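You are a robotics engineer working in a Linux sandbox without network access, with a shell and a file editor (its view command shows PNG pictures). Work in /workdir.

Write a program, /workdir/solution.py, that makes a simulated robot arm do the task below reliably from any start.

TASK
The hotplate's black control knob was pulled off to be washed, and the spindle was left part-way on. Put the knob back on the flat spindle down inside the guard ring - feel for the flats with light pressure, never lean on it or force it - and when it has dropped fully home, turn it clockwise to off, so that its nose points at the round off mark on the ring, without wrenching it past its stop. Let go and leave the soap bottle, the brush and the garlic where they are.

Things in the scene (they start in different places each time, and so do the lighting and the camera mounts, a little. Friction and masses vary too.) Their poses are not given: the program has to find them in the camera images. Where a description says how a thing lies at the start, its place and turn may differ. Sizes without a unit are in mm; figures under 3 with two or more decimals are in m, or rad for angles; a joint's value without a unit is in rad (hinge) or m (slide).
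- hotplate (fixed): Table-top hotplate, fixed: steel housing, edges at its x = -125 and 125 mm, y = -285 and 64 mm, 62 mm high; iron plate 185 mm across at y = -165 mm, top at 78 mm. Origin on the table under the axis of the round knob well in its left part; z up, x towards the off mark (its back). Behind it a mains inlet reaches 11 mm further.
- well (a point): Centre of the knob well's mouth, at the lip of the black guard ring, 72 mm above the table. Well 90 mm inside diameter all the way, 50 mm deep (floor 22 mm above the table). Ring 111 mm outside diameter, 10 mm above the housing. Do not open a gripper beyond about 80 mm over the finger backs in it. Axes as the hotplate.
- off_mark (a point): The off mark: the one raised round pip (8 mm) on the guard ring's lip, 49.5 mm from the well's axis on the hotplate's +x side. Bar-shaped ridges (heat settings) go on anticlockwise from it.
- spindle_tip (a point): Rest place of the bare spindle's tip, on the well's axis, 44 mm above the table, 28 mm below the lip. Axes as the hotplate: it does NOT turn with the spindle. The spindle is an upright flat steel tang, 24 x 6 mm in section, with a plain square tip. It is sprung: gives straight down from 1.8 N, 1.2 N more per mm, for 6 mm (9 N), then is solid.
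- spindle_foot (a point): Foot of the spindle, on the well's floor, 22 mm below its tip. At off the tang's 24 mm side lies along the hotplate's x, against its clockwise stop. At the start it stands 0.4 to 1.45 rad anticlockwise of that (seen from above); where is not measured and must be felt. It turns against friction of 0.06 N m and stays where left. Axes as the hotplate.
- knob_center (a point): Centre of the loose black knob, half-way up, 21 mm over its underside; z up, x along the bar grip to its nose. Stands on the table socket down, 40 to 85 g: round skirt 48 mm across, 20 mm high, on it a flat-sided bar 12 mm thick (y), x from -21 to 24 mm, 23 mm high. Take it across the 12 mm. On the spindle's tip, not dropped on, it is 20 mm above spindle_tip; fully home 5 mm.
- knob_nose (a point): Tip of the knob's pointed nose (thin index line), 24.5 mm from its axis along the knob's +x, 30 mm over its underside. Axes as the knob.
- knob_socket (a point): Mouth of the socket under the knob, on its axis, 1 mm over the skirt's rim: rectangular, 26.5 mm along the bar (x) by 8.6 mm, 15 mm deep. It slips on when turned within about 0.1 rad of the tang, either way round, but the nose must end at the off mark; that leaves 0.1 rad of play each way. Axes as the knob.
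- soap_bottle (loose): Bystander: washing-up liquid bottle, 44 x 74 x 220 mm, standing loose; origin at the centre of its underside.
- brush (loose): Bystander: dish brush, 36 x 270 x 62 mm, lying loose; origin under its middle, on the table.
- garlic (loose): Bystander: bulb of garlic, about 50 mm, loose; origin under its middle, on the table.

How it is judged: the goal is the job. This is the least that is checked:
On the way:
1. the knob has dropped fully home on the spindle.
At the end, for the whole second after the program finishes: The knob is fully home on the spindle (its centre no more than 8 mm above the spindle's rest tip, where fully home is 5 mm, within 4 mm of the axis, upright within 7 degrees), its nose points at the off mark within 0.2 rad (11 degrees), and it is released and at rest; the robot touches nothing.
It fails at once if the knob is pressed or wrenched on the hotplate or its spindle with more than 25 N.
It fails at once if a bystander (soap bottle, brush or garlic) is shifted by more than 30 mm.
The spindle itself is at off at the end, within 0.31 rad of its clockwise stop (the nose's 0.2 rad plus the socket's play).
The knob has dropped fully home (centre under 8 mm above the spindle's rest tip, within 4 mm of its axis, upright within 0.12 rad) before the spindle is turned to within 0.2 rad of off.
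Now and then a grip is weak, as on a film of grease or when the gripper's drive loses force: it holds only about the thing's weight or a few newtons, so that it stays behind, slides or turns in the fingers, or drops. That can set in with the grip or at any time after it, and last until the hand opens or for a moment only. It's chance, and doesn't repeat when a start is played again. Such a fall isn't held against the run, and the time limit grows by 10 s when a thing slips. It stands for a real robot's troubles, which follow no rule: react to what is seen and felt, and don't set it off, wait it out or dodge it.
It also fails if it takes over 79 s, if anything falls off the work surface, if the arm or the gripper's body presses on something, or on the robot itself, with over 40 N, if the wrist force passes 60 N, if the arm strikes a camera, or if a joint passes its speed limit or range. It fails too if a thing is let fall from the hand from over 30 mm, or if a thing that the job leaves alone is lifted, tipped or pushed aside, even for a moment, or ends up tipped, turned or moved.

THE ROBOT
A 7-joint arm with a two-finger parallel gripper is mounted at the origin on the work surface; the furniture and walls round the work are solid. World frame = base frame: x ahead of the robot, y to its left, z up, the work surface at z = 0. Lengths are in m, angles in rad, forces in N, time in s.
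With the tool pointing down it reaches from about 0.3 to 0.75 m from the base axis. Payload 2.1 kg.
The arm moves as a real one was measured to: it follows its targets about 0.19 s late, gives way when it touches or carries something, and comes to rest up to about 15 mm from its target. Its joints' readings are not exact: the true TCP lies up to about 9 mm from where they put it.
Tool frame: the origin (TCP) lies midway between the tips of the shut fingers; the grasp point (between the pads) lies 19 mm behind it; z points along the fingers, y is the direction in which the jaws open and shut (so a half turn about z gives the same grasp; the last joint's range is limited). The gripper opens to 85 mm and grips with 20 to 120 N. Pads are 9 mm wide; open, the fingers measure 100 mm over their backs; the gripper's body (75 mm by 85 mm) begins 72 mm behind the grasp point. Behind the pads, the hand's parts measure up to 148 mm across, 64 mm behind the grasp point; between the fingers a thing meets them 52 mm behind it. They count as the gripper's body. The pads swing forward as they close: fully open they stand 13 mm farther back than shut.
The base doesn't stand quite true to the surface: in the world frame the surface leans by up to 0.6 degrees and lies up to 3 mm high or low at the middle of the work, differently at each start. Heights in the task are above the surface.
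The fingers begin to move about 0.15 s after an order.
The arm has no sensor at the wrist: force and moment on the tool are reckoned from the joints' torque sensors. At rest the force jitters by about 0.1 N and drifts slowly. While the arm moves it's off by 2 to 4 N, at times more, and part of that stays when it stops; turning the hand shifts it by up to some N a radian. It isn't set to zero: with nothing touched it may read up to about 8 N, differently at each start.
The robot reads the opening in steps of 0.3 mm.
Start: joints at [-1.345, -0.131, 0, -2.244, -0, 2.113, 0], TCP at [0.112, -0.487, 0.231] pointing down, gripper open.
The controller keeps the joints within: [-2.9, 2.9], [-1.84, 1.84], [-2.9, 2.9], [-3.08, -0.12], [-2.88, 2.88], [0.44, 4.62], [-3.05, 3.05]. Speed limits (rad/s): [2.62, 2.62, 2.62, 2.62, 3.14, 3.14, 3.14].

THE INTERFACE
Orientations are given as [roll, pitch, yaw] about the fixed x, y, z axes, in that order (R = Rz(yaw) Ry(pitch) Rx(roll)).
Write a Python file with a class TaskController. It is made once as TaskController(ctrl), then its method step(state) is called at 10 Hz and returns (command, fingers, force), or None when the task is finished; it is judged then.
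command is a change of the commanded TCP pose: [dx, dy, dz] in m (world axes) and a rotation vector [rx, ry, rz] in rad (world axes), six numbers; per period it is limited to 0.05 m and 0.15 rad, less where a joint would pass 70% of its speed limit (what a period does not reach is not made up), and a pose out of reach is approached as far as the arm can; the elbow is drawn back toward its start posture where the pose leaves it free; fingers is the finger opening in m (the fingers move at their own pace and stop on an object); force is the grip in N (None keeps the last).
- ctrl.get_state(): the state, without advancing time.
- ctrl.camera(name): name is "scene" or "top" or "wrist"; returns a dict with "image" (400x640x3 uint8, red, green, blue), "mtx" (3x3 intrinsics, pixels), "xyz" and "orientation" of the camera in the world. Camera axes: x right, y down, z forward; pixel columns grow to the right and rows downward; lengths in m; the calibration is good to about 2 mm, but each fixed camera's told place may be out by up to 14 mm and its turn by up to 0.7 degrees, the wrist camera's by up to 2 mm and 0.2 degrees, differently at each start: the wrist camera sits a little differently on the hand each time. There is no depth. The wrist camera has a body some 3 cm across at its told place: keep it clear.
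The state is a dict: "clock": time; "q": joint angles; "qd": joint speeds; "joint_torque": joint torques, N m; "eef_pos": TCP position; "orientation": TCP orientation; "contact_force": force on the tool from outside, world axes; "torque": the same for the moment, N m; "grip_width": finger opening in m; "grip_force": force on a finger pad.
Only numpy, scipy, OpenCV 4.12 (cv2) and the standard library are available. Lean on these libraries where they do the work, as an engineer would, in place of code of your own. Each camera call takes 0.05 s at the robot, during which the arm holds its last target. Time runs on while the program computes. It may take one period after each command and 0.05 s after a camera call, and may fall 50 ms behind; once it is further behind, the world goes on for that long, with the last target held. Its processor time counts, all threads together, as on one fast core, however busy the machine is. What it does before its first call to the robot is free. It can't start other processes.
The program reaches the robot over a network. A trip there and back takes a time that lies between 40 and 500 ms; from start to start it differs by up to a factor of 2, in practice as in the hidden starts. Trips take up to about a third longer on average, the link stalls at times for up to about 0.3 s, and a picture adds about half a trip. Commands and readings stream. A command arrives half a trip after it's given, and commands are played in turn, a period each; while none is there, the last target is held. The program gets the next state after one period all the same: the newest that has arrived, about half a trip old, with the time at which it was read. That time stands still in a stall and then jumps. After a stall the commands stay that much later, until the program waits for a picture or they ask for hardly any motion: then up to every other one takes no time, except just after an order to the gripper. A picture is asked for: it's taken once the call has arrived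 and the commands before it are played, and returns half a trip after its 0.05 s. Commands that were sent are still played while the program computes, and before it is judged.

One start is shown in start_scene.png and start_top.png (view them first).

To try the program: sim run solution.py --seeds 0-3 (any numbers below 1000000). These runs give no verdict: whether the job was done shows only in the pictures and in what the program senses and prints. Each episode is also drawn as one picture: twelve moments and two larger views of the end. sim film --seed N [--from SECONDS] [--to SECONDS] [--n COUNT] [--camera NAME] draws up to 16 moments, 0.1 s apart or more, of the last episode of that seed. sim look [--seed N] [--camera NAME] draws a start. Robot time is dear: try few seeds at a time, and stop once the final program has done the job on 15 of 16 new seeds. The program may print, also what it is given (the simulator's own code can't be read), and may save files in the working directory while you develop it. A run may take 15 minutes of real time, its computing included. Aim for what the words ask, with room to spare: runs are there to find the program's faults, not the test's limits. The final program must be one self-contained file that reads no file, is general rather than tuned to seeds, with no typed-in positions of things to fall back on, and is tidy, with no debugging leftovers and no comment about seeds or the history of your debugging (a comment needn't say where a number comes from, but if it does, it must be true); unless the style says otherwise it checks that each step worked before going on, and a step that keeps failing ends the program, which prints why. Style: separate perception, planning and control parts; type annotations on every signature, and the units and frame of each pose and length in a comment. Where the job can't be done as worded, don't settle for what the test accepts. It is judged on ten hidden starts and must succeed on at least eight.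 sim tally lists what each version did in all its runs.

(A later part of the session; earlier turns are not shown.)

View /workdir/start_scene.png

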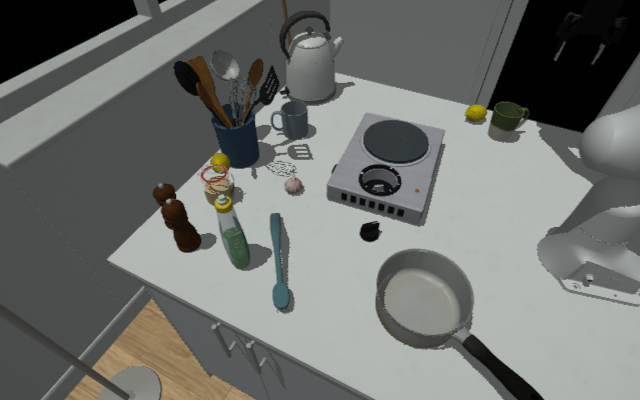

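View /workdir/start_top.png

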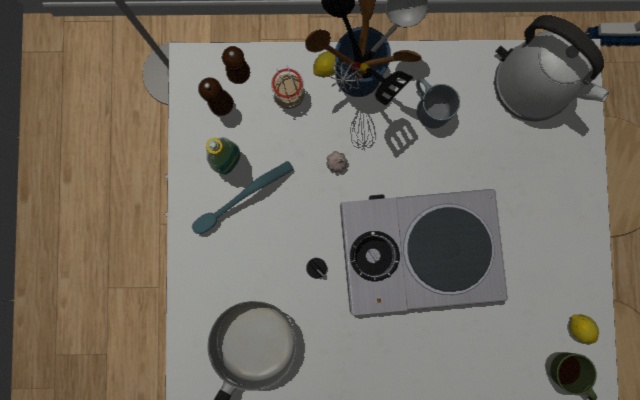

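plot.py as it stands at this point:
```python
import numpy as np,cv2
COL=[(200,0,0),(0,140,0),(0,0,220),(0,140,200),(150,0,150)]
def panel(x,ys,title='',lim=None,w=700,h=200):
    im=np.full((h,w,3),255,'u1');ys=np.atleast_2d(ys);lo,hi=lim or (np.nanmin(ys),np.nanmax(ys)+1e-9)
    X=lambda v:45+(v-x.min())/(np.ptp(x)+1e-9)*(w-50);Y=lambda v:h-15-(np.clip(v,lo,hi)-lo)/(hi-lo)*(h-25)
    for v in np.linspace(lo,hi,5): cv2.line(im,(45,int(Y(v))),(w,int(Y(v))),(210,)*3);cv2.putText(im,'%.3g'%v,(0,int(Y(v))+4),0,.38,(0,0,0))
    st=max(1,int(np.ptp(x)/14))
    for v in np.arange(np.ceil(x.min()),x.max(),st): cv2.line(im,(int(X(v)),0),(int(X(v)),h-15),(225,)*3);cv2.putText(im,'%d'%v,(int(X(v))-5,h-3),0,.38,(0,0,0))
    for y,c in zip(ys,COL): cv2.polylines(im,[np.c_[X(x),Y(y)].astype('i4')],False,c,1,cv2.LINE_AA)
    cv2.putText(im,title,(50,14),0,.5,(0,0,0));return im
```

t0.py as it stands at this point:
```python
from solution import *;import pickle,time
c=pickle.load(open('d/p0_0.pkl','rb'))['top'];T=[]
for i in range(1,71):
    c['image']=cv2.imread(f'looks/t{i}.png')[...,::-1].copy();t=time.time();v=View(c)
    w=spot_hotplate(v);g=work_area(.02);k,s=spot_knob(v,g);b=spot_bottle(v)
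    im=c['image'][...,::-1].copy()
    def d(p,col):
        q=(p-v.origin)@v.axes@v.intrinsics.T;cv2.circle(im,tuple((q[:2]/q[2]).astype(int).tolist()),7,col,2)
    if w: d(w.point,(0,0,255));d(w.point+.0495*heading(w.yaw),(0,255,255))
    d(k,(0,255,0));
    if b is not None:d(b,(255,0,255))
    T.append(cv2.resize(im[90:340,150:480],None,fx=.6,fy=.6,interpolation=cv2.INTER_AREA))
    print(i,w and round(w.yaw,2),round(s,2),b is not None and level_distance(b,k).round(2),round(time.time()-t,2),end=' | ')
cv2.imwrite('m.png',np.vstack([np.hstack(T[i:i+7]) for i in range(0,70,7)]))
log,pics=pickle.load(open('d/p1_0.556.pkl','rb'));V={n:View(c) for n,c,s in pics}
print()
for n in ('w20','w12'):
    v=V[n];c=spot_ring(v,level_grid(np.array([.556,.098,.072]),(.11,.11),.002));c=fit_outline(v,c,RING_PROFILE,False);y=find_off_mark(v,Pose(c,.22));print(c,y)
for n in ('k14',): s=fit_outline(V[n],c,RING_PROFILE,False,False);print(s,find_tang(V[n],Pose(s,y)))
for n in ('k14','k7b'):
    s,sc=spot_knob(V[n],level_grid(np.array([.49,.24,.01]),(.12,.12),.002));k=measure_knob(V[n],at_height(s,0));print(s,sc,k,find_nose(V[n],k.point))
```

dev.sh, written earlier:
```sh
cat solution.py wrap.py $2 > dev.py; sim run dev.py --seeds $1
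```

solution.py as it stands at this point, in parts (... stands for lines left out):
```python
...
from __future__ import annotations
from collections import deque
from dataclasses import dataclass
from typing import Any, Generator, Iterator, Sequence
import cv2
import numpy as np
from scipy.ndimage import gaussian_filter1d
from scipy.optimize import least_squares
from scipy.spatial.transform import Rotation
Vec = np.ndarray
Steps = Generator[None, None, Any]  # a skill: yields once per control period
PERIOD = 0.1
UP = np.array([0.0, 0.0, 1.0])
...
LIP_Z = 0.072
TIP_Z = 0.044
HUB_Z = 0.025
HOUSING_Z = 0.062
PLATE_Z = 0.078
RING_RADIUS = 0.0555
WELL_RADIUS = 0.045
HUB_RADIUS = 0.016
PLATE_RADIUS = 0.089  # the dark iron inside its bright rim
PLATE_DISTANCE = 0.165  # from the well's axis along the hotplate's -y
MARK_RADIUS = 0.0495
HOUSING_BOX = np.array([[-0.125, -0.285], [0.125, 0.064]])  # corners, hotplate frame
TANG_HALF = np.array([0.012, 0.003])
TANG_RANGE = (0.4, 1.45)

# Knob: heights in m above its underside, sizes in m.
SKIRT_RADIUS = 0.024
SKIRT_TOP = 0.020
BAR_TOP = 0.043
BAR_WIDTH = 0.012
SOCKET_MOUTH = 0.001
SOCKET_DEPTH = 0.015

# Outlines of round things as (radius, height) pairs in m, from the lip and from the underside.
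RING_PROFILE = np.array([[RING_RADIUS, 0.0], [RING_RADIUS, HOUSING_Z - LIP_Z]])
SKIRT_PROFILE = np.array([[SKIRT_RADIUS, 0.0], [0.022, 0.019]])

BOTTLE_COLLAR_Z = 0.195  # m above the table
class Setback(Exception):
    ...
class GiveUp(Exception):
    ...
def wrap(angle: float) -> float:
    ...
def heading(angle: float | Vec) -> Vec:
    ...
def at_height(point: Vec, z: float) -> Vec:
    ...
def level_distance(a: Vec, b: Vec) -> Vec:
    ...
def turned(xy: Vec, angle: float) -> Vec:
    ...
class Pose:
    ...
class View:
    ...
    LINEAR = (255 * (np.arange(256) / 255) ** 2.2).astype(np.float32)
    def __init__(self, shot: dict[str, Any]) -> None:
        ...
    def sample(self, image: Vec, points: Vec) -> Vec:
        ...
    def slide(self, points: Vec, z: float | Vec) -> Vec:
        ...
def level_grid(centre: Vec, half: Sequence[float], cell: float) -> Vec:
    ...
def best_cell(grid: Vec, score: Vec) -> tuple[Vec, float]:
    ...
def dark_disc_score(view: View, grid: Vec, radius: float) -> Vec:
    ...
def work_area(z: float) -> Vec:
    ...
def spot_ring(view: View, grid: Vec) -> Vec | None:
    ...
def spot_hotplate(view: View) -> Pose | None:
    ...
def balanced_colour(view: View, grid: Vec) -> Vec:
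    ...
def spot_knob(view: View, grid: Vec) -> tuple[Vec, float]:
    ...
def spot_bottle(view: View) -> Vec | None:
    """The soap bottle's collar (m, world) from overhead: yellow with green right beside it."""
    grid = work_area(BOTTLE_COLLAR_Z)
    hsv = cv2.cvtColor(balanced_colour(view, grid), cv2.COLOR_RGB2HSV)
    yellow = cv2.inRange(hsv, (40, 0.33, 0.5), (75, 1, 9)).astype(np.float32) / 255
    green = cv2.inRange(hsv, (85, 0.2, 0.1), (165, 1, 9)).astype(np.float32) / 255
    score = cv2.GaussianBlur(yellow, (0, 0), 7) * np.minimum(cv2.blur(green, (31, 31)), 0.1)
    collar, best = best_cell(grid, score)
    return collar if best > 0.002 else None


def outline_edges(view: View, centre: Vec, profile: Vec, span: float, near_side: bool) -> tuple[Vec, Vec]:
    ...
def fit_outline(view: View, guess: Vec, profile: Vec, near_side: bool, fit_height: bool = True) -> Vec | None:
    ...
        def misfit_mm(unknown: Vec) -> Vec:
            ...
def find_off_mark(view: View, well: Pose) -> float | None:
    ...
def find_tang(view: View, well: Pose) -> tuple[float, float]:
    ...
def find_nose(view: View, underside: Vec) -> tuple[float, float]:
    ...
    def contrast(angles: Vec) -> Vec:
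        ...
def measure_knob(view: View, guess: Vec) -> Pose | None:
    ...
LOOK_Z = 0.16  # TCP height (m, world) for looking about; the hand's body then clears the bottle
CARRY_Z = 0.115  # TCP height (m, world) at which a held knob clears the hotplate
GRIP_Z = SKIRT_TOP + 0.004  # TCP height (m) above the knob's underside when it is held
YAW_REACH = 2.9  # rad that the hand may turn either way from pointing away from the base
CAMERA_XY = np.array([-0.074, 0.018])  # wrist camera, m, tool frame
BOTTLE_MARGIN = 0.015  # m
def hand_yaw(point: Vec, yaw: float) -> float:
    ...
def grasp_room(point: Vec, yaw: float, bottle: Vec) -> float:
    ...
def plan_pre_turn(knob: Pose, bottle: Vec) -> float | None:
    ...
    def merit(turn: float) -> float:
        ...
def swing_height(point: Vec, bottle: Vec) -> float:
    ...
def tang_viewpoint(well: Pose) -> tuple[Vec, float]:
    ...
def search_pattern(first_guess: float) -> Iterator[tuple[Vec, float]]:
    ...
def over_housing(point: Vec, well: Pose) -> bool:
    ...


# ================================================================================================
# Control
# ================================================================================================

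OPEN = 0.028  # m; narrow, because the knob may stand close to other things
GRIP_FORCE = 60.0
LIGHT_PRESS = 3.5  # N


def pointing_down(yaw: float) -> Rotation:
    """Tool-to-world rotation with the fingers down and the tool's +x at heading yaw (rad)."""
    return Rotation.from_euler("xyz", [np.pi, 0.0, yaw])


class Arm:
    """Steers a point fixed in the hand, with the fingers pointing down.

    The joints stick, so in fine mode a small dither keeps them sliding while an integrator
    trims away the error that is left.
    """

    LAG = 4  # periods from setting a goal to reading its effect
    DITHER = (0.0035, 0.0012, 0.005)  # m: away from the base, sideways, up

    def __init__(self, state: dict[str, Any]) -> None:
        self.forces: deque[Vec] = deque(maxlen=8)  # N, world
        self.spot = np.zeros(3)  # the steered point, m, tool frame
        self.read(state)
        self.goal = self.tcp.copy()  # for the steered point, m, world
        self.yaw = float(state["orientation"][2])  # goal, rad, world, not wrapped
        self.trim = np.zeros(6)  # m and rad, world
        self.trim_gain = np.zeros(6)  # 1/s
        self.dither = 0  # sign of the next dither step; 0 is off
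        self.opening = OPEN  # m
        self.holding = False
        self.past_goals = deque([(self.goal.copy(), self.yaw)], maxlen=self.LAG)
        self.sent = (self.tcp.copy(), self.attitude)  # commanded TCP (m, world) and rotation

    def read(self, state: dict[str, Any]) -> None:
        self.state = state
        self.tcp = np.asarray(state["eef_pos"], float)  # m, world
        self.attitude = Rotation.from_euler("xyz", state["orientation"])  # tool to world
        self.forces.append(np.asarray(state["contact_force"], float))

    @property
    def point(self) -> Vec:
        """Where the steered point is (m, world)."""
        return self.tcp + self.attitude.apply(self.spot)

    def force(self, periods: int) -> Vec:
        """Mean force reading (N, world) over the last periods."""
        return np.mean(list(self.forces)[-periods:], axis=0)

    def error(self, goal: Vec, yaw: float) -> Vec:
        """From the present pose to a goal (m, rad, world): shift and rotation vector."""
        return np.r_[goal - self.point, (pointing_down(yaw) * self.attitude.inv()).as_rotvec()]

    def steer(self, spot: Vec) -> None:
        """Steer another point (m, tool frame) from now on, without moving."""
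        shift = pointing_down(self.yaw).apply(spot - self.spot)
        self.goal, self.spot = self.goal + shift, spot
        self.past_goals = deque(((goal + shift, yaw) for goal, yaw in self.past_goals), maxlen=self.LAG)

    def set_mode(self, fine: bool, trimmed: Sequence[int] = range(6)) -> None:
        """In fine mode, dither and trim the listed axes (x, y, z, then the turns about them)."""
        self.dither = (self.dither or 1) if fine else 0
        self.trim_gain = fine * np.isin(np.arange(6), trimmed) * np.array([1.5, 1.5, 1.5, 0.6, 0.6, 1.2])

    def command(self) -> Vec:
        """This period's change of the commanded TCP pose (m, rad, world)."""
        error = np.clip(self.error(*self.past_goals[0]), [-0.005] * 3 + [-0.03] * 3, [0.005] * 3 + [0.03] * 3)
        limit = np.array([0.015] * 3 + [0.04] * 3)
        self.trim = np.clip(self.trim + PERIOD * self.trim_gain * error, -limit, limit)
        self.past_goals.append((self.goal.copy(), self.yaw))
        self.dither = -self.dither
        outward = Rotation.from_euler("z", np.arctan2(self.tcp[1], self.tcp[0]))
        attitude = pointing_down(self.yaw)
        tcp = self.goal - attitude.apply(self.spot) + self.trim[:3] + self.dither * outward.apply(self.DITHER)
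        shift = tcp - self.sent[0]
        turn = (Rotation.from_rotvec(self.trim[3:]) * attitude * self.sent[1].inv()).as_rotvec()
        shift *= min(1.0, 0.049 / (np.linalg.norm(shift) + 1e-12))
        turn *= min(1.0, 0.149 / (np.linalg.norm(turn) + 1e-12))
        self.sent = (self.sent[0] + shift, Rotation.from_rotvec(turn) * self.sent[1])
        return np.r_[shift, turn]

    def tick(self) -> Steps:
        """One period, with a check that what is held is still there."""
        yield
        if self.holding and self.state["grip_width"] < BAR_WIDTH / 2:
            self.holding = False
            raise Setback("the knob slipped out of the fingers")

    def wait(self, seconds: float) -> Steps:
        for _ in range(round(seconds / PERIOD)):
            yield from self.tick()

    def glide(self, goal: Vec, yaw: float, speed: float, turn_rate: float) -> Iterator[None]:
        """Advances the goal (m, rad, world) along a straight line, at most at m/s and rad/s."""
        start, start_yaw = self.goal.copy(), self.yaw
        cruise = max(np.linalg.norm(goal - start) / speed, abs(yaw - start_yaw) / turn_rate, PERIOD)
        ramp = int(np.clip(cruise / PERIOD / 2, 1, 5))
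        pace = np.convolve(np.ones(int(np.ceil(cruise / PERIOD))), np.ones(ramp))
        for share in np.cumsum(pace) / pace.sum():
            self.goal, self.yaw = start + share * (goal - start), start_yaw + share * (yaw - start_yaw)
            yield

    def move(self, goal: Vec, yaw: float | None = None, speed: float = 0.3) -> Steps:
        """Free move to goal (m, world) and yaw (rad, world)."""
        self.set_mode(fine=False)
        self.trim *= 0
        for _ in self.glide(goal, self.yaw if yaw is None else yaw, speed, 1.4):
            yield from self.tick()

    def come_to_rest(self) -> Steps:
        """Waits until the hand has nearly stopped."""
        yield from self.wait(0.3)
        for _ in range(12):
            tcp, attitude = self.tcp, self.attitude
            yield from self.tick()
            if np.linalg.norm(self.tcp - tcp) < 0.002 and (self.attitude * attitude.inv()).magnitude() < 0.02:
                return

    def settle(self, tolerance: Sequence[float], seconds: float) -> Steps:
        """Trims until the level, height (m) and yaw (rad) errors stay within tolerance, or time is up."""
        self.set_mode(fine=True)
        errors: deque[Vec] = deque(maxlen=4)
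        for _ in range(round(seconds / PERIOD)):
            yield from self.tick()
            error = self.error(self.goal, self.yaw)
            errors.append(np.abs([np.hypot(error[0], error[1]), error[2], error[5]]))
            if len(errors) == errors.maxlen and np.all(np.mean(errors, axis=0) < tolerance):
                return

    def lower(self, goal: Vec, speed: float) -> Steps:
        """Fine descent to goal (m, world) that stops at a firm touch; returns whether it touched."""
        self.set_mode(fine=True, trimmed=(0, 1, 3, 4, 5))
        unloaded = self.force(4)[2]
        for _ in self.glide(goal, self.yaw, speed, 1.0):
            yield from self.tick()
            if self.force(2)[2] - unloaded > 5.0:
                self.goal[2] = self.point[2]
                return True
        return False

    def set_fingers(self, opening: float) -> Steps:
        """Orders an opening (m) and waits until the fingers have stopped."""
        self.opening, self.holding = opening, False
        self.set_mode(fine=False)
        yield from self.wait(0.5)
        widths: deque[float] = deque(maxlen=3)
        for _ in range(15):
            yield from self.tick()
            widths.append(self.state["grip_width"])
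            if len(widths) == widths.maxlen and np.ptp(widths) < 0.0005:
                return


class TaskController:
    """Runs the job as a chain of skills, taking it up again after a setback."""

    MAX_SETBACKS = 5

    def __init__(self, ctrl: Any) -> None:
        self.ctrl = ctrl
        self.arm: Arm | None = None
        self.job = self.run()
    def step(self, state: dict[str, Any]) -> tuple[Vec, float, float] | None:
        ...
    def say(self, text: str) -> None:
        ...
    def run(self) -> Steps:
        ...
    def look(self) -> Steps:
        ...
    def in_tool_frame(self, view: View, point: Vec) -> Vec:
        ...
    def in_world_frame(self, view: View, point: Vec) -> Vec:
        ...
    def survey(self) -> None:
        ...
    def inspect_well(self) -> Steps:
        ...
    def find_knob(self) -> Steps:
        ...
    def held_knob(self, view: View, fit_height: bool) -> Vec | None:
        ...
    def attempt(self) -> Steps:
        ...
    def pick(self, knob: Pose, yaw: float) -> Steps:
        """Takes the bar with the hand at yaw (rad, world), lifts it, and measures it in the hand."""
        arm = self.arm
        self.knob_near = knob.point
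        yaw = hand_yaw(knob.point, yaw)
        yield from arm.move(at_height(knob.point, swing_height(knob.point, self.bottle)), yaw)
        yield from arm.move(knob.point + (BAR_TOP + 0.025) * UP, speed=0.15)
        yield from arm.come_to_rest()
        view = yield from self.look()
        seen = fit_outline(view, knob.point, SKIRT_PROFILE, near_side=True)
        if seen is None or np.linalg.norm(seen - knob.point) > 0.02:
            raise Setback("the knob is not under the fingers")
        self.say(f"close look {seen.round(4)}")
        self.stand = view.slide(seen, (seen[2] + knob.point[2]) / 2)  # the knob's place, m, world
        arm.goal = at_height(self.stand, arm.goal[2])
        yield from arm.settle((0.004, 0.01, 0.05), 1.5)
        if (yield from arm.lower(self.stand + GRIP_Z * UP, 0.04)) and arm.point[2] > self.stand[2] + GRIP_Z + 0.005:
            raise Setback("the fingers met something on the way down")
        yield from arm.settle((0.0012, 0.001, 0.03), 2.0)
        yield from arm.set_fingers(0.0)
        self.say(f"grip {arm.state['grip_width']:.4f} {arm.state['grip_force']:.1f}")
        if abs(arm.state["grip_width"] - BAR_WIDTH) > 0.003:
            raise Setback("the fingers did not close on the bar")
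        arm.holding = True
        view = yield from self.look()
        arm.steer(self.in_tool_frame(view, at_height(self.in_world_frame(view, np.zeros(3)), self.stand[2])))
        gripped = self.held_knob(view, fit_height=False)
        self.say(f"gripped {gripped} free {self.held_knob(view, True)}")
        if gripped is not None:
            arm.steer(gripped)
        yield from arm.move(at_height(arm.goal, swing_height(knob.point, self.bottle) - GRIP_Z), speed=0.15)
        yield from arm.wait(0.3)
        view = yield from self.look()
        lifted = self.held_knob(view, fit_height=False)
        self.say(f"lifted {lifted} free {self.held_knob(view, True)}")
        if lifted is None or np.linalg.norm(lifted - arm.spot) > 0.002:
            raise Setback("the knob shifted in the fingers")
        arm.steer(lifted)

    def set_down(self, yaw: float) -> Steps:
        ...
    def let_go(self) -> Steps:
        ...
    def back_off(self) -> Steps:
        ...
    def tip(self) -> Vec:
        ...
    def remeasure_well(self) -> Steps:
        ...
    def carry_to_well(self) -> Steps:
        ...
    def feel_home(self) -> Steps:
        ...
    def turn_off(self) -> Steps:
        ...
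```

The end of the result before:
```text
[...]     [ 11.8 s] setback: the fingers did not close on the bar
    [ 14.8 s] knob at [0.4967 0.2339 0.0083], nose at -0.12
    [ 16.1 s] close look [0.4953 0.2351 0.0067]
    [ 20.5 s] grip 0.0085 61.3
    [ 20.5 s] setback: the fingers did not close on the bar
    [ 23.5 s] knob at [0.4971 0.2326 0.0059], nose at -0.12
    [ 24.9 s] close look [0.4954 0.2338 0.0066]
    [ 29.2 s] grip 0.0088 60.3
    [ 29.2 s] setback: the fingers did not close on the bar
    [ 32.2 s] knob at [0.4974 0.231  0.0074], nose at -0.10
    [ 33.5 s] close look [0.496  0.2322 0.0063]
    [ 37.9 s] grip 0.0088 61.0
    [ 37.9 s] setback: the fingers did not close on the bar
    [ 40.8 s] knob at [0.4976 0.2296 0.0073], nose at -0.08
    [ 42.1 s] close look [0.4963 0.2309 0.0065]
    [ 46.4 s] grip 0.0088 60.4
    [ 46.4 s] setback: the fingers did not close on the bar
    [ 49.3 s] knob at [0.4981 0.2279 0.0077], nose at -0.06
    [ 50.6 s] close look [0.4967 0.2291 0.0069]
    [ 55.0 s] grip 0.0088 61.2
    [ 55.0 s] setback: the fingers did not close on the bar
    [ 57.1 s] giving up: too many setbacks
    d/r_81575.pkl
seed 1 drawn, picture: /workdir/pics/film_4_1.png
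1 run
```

```bash
cd /workdir; cat > pl.py <<'E'
import pickle,sys;from plot import *
L,pics,said,well=pickle.load(open(sys.argv[1],'rb'));t0,t1=map(float,sys.argv[2:4]);L=[l for l in L if t0<=l['st']['clock']<=t1]
t=np.array([l['st']['clock'] for l in L]);A=lambda k:np.array([l[k] for l in L]);S=lambda k:np.array([l['st'][k] for l in L]);k=dict(w=1400,h=190)
cv2.imwrite('m.png',np.vstack([panel(t,A('err')[:,:3].T*1e3,'err xyz mm (b g r)',(-6,6),**k),panel(t,A('err')[:,3:].T,'err rot',(-.06,.06),**k),panel(t,A('trim')[:,:3].T*1e3,'trim',**k),
panel(t,[A('point')[:,2]*1e3,A('goal')[:,2]*1e3],'z',(0,80),**k),panel(t,S('contact_force').T,'F',**k),panel(t,[S('joint_torque')[:,6],S('torque')[:,2]],'tau7,Tz',**k),panel(t,[S('orientation')[:,2]-well[1],A('yaw')-well[1]],'yaw',**k),panel(t,[S('grip_width')*1e3,S('grip_force')],'grip',**k)]))
E
python3 pl.py d/r_81575.pkl 6 22; python3 - <<'E'
from solution import *;import pickle
c=pickle.load(open('d/p0_0.pkl','rb'))['top']
for i in (35,54,21,1):
    c['image']=cv2.imread(f'looks/t{i}.png')[...,::-1].copy();v=View(c)
    g=work_area(.195);h=cv2.cvtColor(balanced_colour(v,g),cv2.COLOR_RGB2HSV)
    y=cv2.inRange(h,(40,.2,.5),(75,1,9));y[:,:350]=0;y[270:]=0;a,b=np.unravel_index(cv2.blur(y,(15,15)).argmax(),y.shape)
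    print(i,h[a-22:a+6:3,b-3].round(2).tolist())
E
```

View /workdir/m.png

```text
35 [[102.9800033569336, 0.17000000178813934, 0.5099999904632568], [101.3499984741211, 0.1599999964237213, 0.5], [99.37999725341797, 0.18000000715255737, 0.5099999904632568], [99.37999725341797, 0.18000000715255737, 0.5199999809265137], [99.37999725341797, 0.1899999976158142, 0.49000000953674316], [48.61000061035156, 0.3799999952316284, 0.5400000214576721], [60.029998779296875, 0.5199999809265137, 0.9900000095367432], [46.810001373291016, 0.23000000417232513, 0.7400000095367432], [46.95000076293945, 0.14000000059604645, 0.7200000286102295], [48.16999816894531, 0.4399999976158142, 0.7900000214576721]]
54 [[158.36000061035156, 0.1899999976158142, 0.3799999952316284], [139.1199951171875, 0.17000000178813934, 0.41999998688697815], [97.70999908447266, 0.2199999988079071, 0.46000000834465027], [102.19000244140625, 0.2199999988079071, 0.47999998927116394], [97.7699966430664, 0.20999999344348907, 0.49000000953674316], [56.06999969482422, 0.5099999904632568, 0.75], [60.93000030517578, 0.49000000953674316, 1.0099999904632568], [64.72000122070312, 0.20999999344348907, 0.8799999952316284], [67.62999725341797, 0.1899999976158142, 0.9200000166893005], [60.959999084472656, 0.47999998927116394, 1.0199999809265137]]
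21 [[105.0, 0.1899999976158142, 0.46000000834465027], [108.0, 0.2199999988079071, 0.5099999904632568], [108.0, 0.2199999988079071, 0.5099999904632568], [104.0, 0.2199999988079071, 0.5099999904632568], [104.0, 0.20999999344348907, 0.5299999713897705], [53.33000183105469, 0.46000000834465027, 0.5799999833106995], [58.36000061035156, 0.5299999713897705, 1.0099999904632568], [60.0, 0.3700000047683716, 0.9700000286102295], [61.43000030517578, 0.33000001311302185, 0.949999988079071], [56.66999816894531, 0.550000011920929, 0.9700000286102295]]
1 [[173.49000549316406, 0.7900000214576721, 0.23999999463558197], [116.36000061035156, 0.28999999165534973, 0.38999998569488525], [112.27999877929688, 0.33000001311302185, 0.38999998569488525], [108.94999694824219, 0.33000001311302185, 0.38999998569488525], [96.43000030517578, 0.3700000047683716, 0.4099999964237213], [50.58000183105469, 0.6899999976158142, 0.9200000166893005], [51.68000030517578, 0.49000000953674316, 0.7400000095367432], [95.18000030517578, 0.07999999821186066, 0.8399999737739563], [97.55000305175781, 0.09000000357627869, 0.8399999737739563], [49.20000076293945, 0.5199999809265137, 1.0099999904632568]]
```

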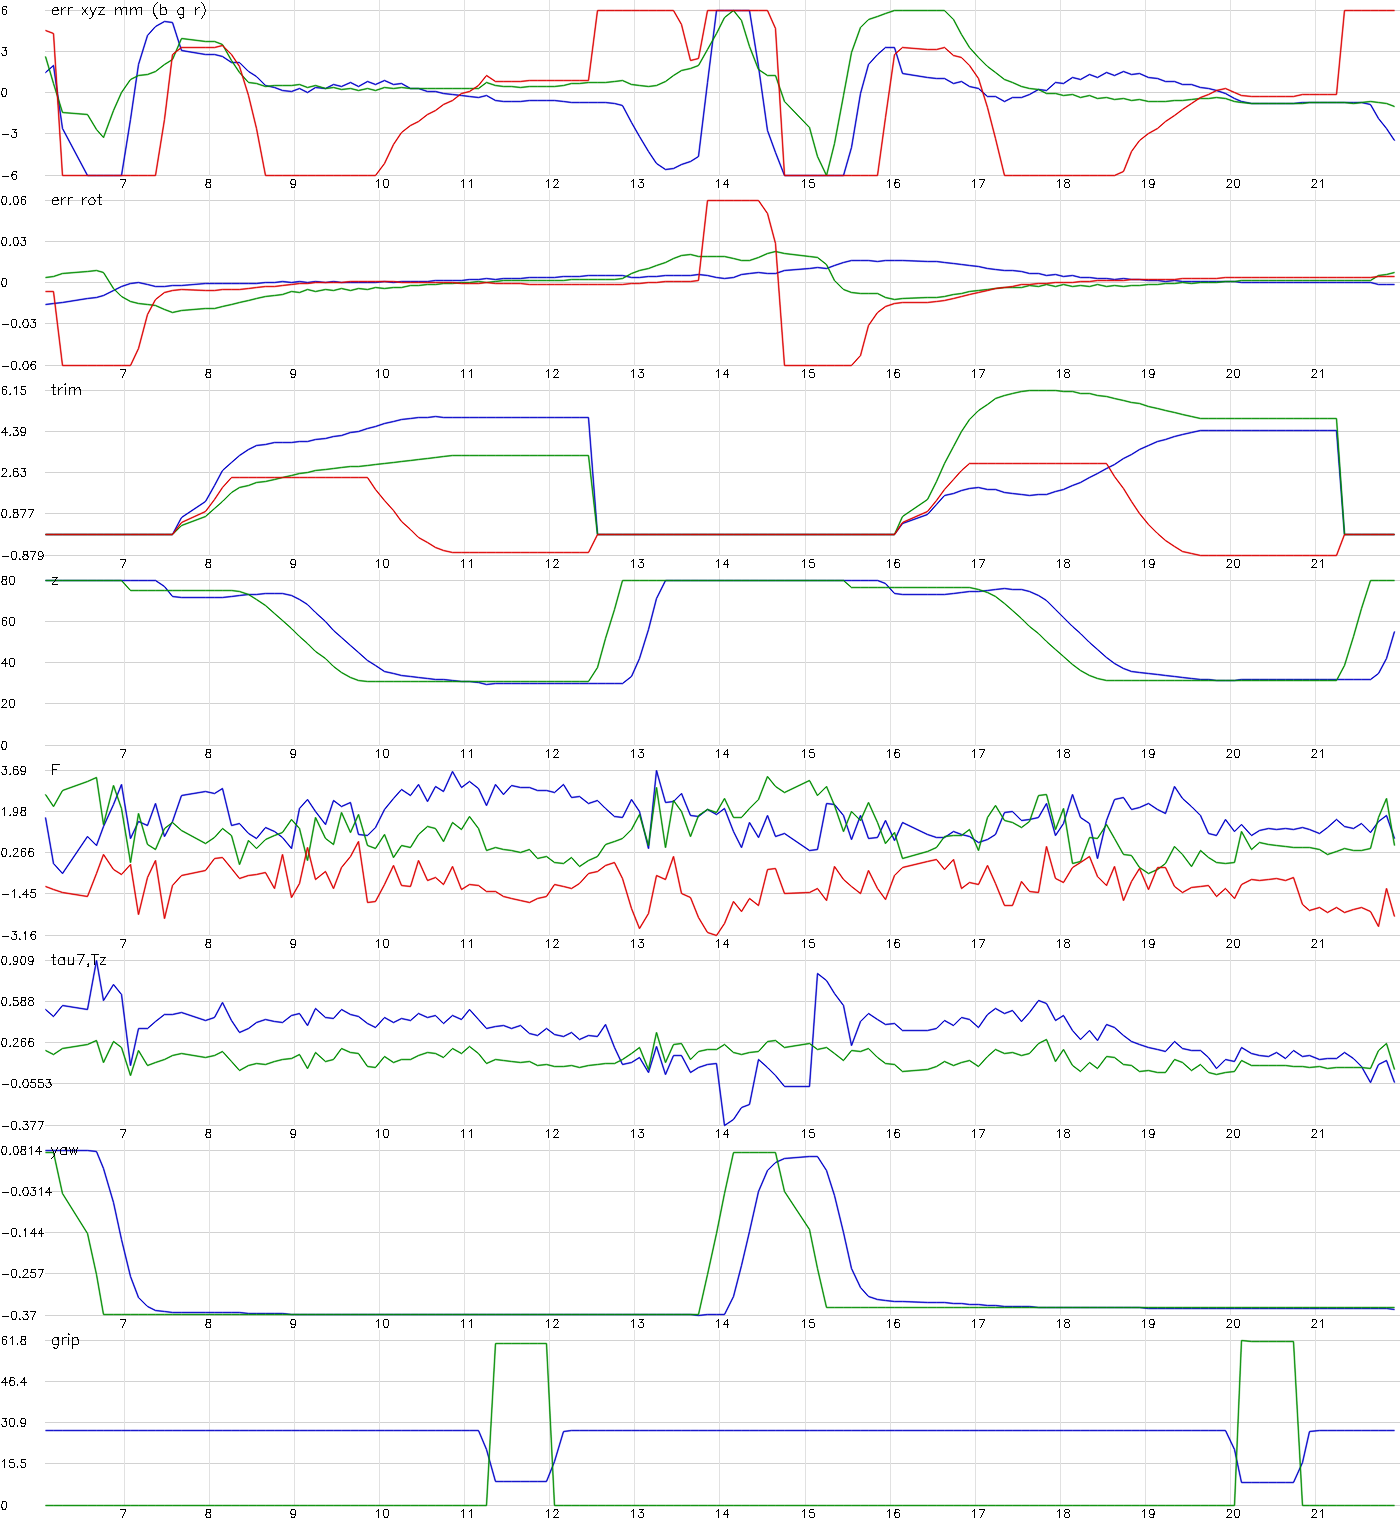

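```bash
cd /workdir; python3 - <<'E'
s=open('solution.py').read()
s=s.replace("(85, 0.2, 0.1)","(85, 0.12, 0.1)")
s=s.replace("BAR_WIDTH = 0.012\n","")
s=s.replace("GRIP_FORCE = 60.0\n","GRIP_FORCE = 60.0\nON_BAR = (0.005, 0.014)  # m that the fingers read on the 12 mm bar; they flex under the grip\n")
s=s.replace('< BAR_WIDTH / 2:','< ON_BAR[0]:').replace('if abs(arm.state["grip_width"] - BAR_WIDTH) > 0.003:','if not ON_BAR[0] < arm.state["grip_width"] < ON_BAR[1]:')
s=s.replace("MAX_SETBACKS = 5","MAX_SETBACKS = 1")
open('solution.py','w').write(s)
E
python3 t0.py | grep -o False | wc -l; sh dev.sh 1
```

```text
0
seed 1: ran (31.65 s, 0.06 s of it while the program computed)
  peaks (forces smoothed over 0.04 s; joint_speed as a share of its limit): {'wrist_N': 8.48, 'joint_speed': 0.57}
  printed:
    [  5.0 s] well at [0.5739 0.0752 0.0719], off mark at 0.23, tang about 0.72 from off (0.65)
    [  6.3 s] knob at [0.4968 0.2363 0.007 ], nose at -0.14
    [  7.7 s] close look [0.4952 0.2376 0.0063]
    [ 11.8 s] grip 0.0088 60.4
    [ 11.8 s] gripped [-0.00109403  0.00121043  0.02314738] free [-0.00103418  0.00119651  0.02340714]
    [ 12.9 s] lifted [-0.00112377  0.00112521  0.02314664] free [-0.00071135  0.00103751  0.02486183]
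    [ 14.5 s] ring [0.57340499 0.07664261 0.0722432 ] held [-0.00085533  0.00108143  0.02314635]
    [ 16.7 s] ring [0.57306154 0.07706152 0.07262355] held [-0.00059295  0.00153913  0.02314418]
    [ 21.9 s] slipped on at 0.72 from off
    [ 24.8 s] home, 13.0 mm down at 3.7 N
    [ 30.1 s] (np.float64(0.2599999999999998), 0.8921306133270264) 0.22563635280696098
    d/r_81575.pkl
seed 1 drawn, picture: /workdir/pics/film_5_1.png
1 run
```

```bash
cd /workdir; python3 pl.py d/r_81575.pkl 15 30; cat > pv.py <<'E'
import pickle,sys,cv2,numpy as np
L,pics,said,well=pickle.load(open(sys.argv[1],'rb'));I=[]
for n,c,t,sp in pics[2:]:
    if n!='wrist':continue
    full=len(I)<3 or len(sys.argv)>2
    a=c['image'][...,::-1];a=cv2.resize(a,(440,360)) if full else cv2.resize(a[130:310,230:450],None,fx=2,fy=2,interpolation=cv2.INTER_CUBIC)
    a=(255*(a/255)**.75).astype('u1');cv2.putText(a,'%.1f'%t,(5,20),0,.6,(0,0,255),2);I.append(a)
while len(I)%3:I.append(I[0]*0)
cv2.imwrite('v.png',np.vstack([np.hstack(I[i:i+3]) for i in range(0,len(I),3)]))
E
python3 pv.py d/r_81575.pkl
```

View /workdir/m.png

View /workdir/v.png

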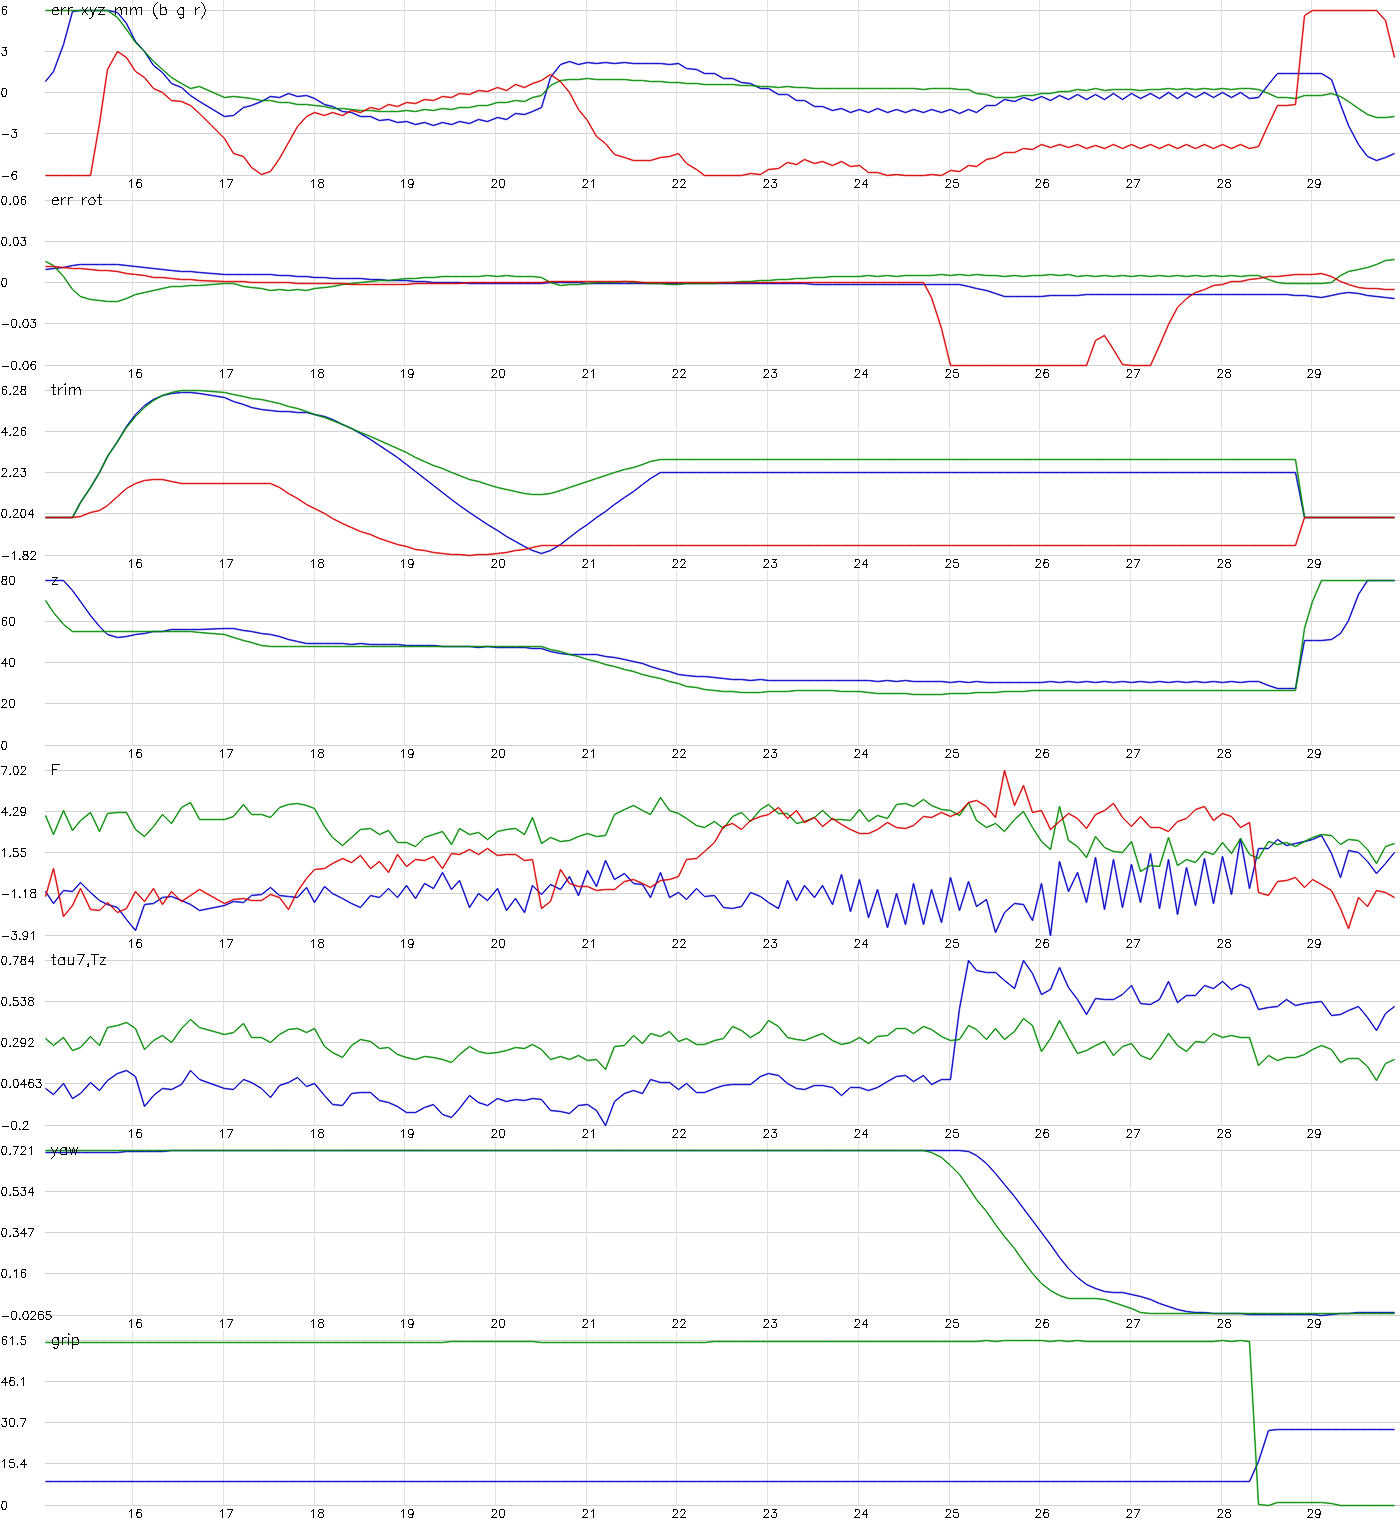

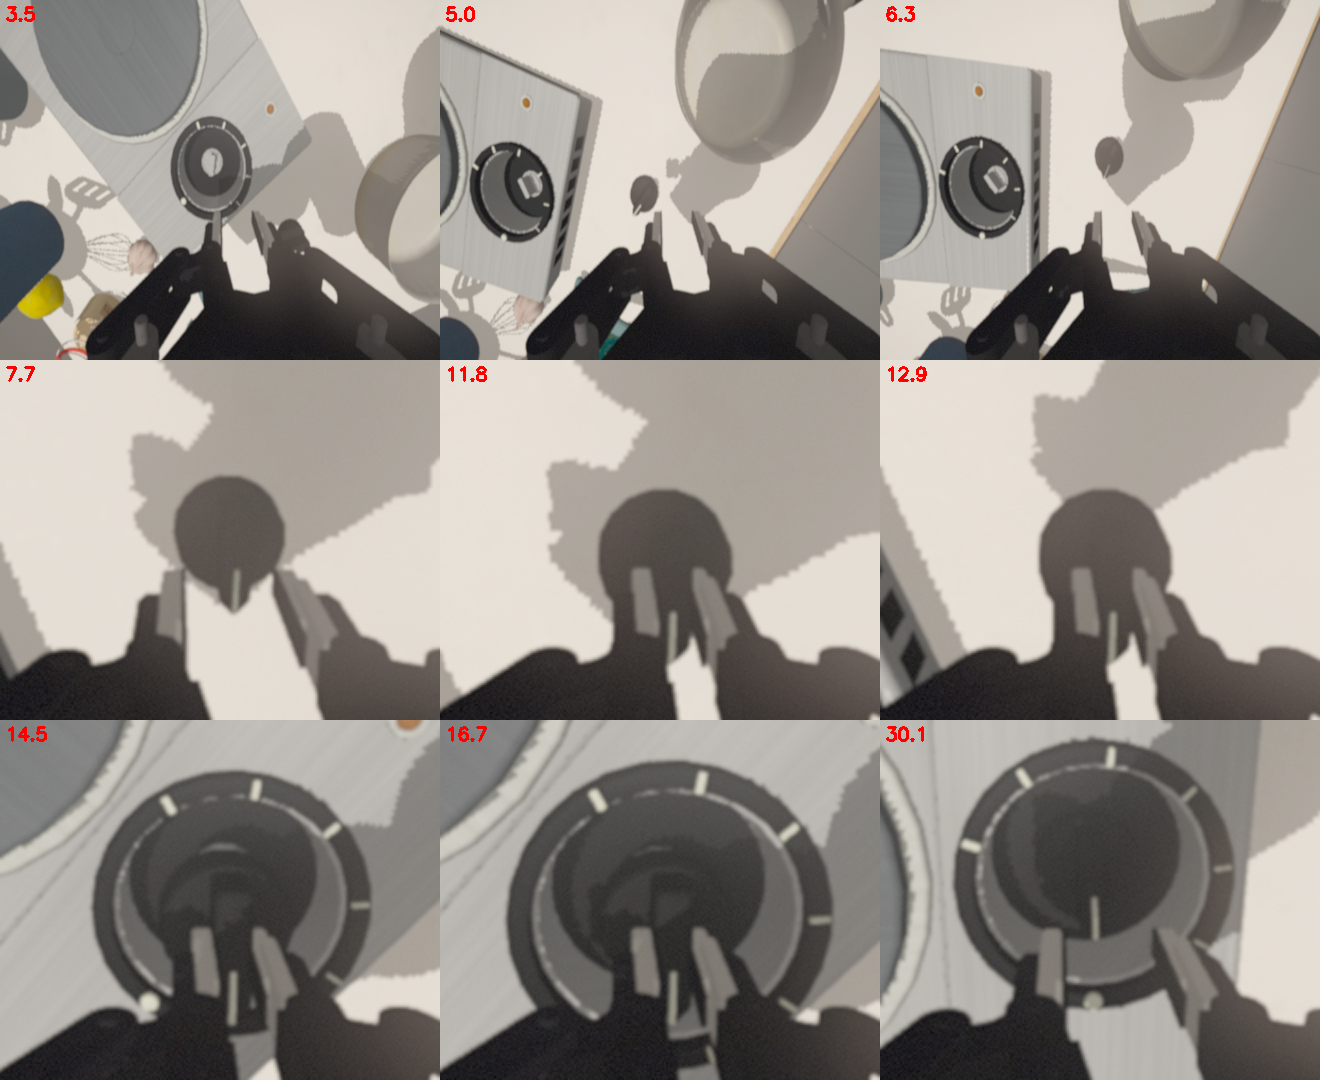

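```bash
cd /workdir; cat > a7.py <<'E'
from solution import *;import pickle
np.set_printoptions(precision=1,suppress=True,linewidth=200)
log,pics=pickle.load(open('d/p1_0.556.pkl','rb'));V={n:View(c) for n,c,s in pics}
L,pics,said,well=pickle.load(open('d/r_81575.pkl','rb'));W=[View(p[1]) for p in pics]
vs=[V[n] for n in ('k14','k7','k7b','w8b')]+W[3:7]
for prof in ([(24,0),(22,19)],[(24,0),(24,3),(22,19)],[(24,0),(24,6),(21,19)],[(24,0),(23,19)],[(24.3,0),(24.3,3),(22,19)],[(24,0),(24,8),(22,19)],[(24.5,0),(22.5,19)]):
    print(prof)
    for v in vs:
        p=np.array(prof)/1e3;c=fit_outline(v,np.array([.496,.237,.002]),p,True)
        if c is None: continue
        e,r=outline_edges(v,c,p,.0012,True);res=1e3*(level_distance(v.slide(e,c[2]+r[:,1]),c)-r[:,0]);print(' ',c*1e3,np.median(abs(res)).round(2),end='')
    print()
I=[]
for v,(u,w) in ((V['w8b'],(522,183)),(W[7],(343,228)),(W[8],(343,228)),(W[6],(343,228))):
    a=v.rgb[w-50:w+50,u-50:u+50,::-1].astype('f4');a=np.clip((a-25)*3,0,255).astype('u1');I.append(cv2.resize(a,(600,600),interpolation=cv2.INTER_CUBIC))
cv2.imwrite('m.png',np.vstack([np.hstack(I[:2]),np.hstack(I[2:])]))
E
python3 a7.py
```

View /workdir/m.png

```text
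[(24, 0), (22, 19)]
  [496.5 236.8   5.5] 0.19  [495.4 238.1   6. ] 0.17  [496.  239.    9.4] 0.22  [495.2 236.9   3.5] 0.15  [495.4 236.7  14. ] 0.31  [496.8 236.3   7. ] 0.16  [495.2 237.6   6.3] 0.11  [494.5 236.1   6.4] 0.14
[(24, 0), (24, 3), (22, 19)]
  [496.6 236.7   5.2] 0.18  [495.4 238.1   5.9] 0.15  [496.2 239.3   6.8] 0.2  [495.2 237.1   3.2] 0.16  [495.1 236.7  14.9] 0.29  [497.  236.4   5. ] 0.16  [495.4 237.7   5.2] 0.11  [494.6 236.1   6.1] 0.14
[(24, 0), (24, 6), (21, 19)]
  [496.8 236.7   3.9] 0.13  [495.7 238.1   4.7] 0.14  [496.3 239.6   5.1] 0.17  [495.2 237.7   2.2] 0.16  [497.2 236.9   6.7] 0.28  [497.2 236.6   2. ] 0.18  [495.7 237.7   3.6] 0.11  [494.5 236.1   6.5] 0.16
[(24, 0), (23, 19)]
  [497.7 236.7  -1.3] 0.16  [496.8 238.1   0.6] 0.09  [496.4 239.7   4. ] 0.11  [495.3 238.    1.5] 0.18  [498.7 237.1   0.4] 0.27  [497.3 236.7   0.4] 0.17  [496.1 237.8   1.7] 0.1  [495.6 236.2   1.8] 0.11
[(24.3, 0), (24.3, 3), (22, 19)]
  [497.6 236.7   2.1] 0.2  [496.4 238.1   3.7] 0.18  [496.3 240.1   4. ] 0.2  [495.2 238.9   0.8] 0.19  [496.6 237.1   9.9] 0.29  [497.6 236.9   0.8] 0.17  [496.4 237.8   1.8] 0.12  [495.4 236.2   4.3] 0.16
[(24, 0), (24, 8), (22, 19)]
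  [497.1 236.7   2.2] 0.11  [496.1 238.1   3.5] 0.1  [496.3 239.7   3.7] 0.14  [495.2 238.1   1.5] 0.16  [495.8 237.   11. ] 0.32  [497.4 236.7   0.1] 0.15  [495.9 237.8   2.7] 0.11  [494.8 236.1   5.3] 0.13
[(24.5, 0), (22.5, 19)]
  [498.3 236.7  -0.6] 0.2  [497.3 238.1   1.3] 0.17  [496.3 240.4   3.2] 0.21  [495.3 240.5  -1.5] 0.17  [496.8 237.3   9.4] 0.26  [497.8 237.    0.4] 0.16  [496.7 237.9   1.5] 0.12  [496.1 236.2   2.5] 0.15
```

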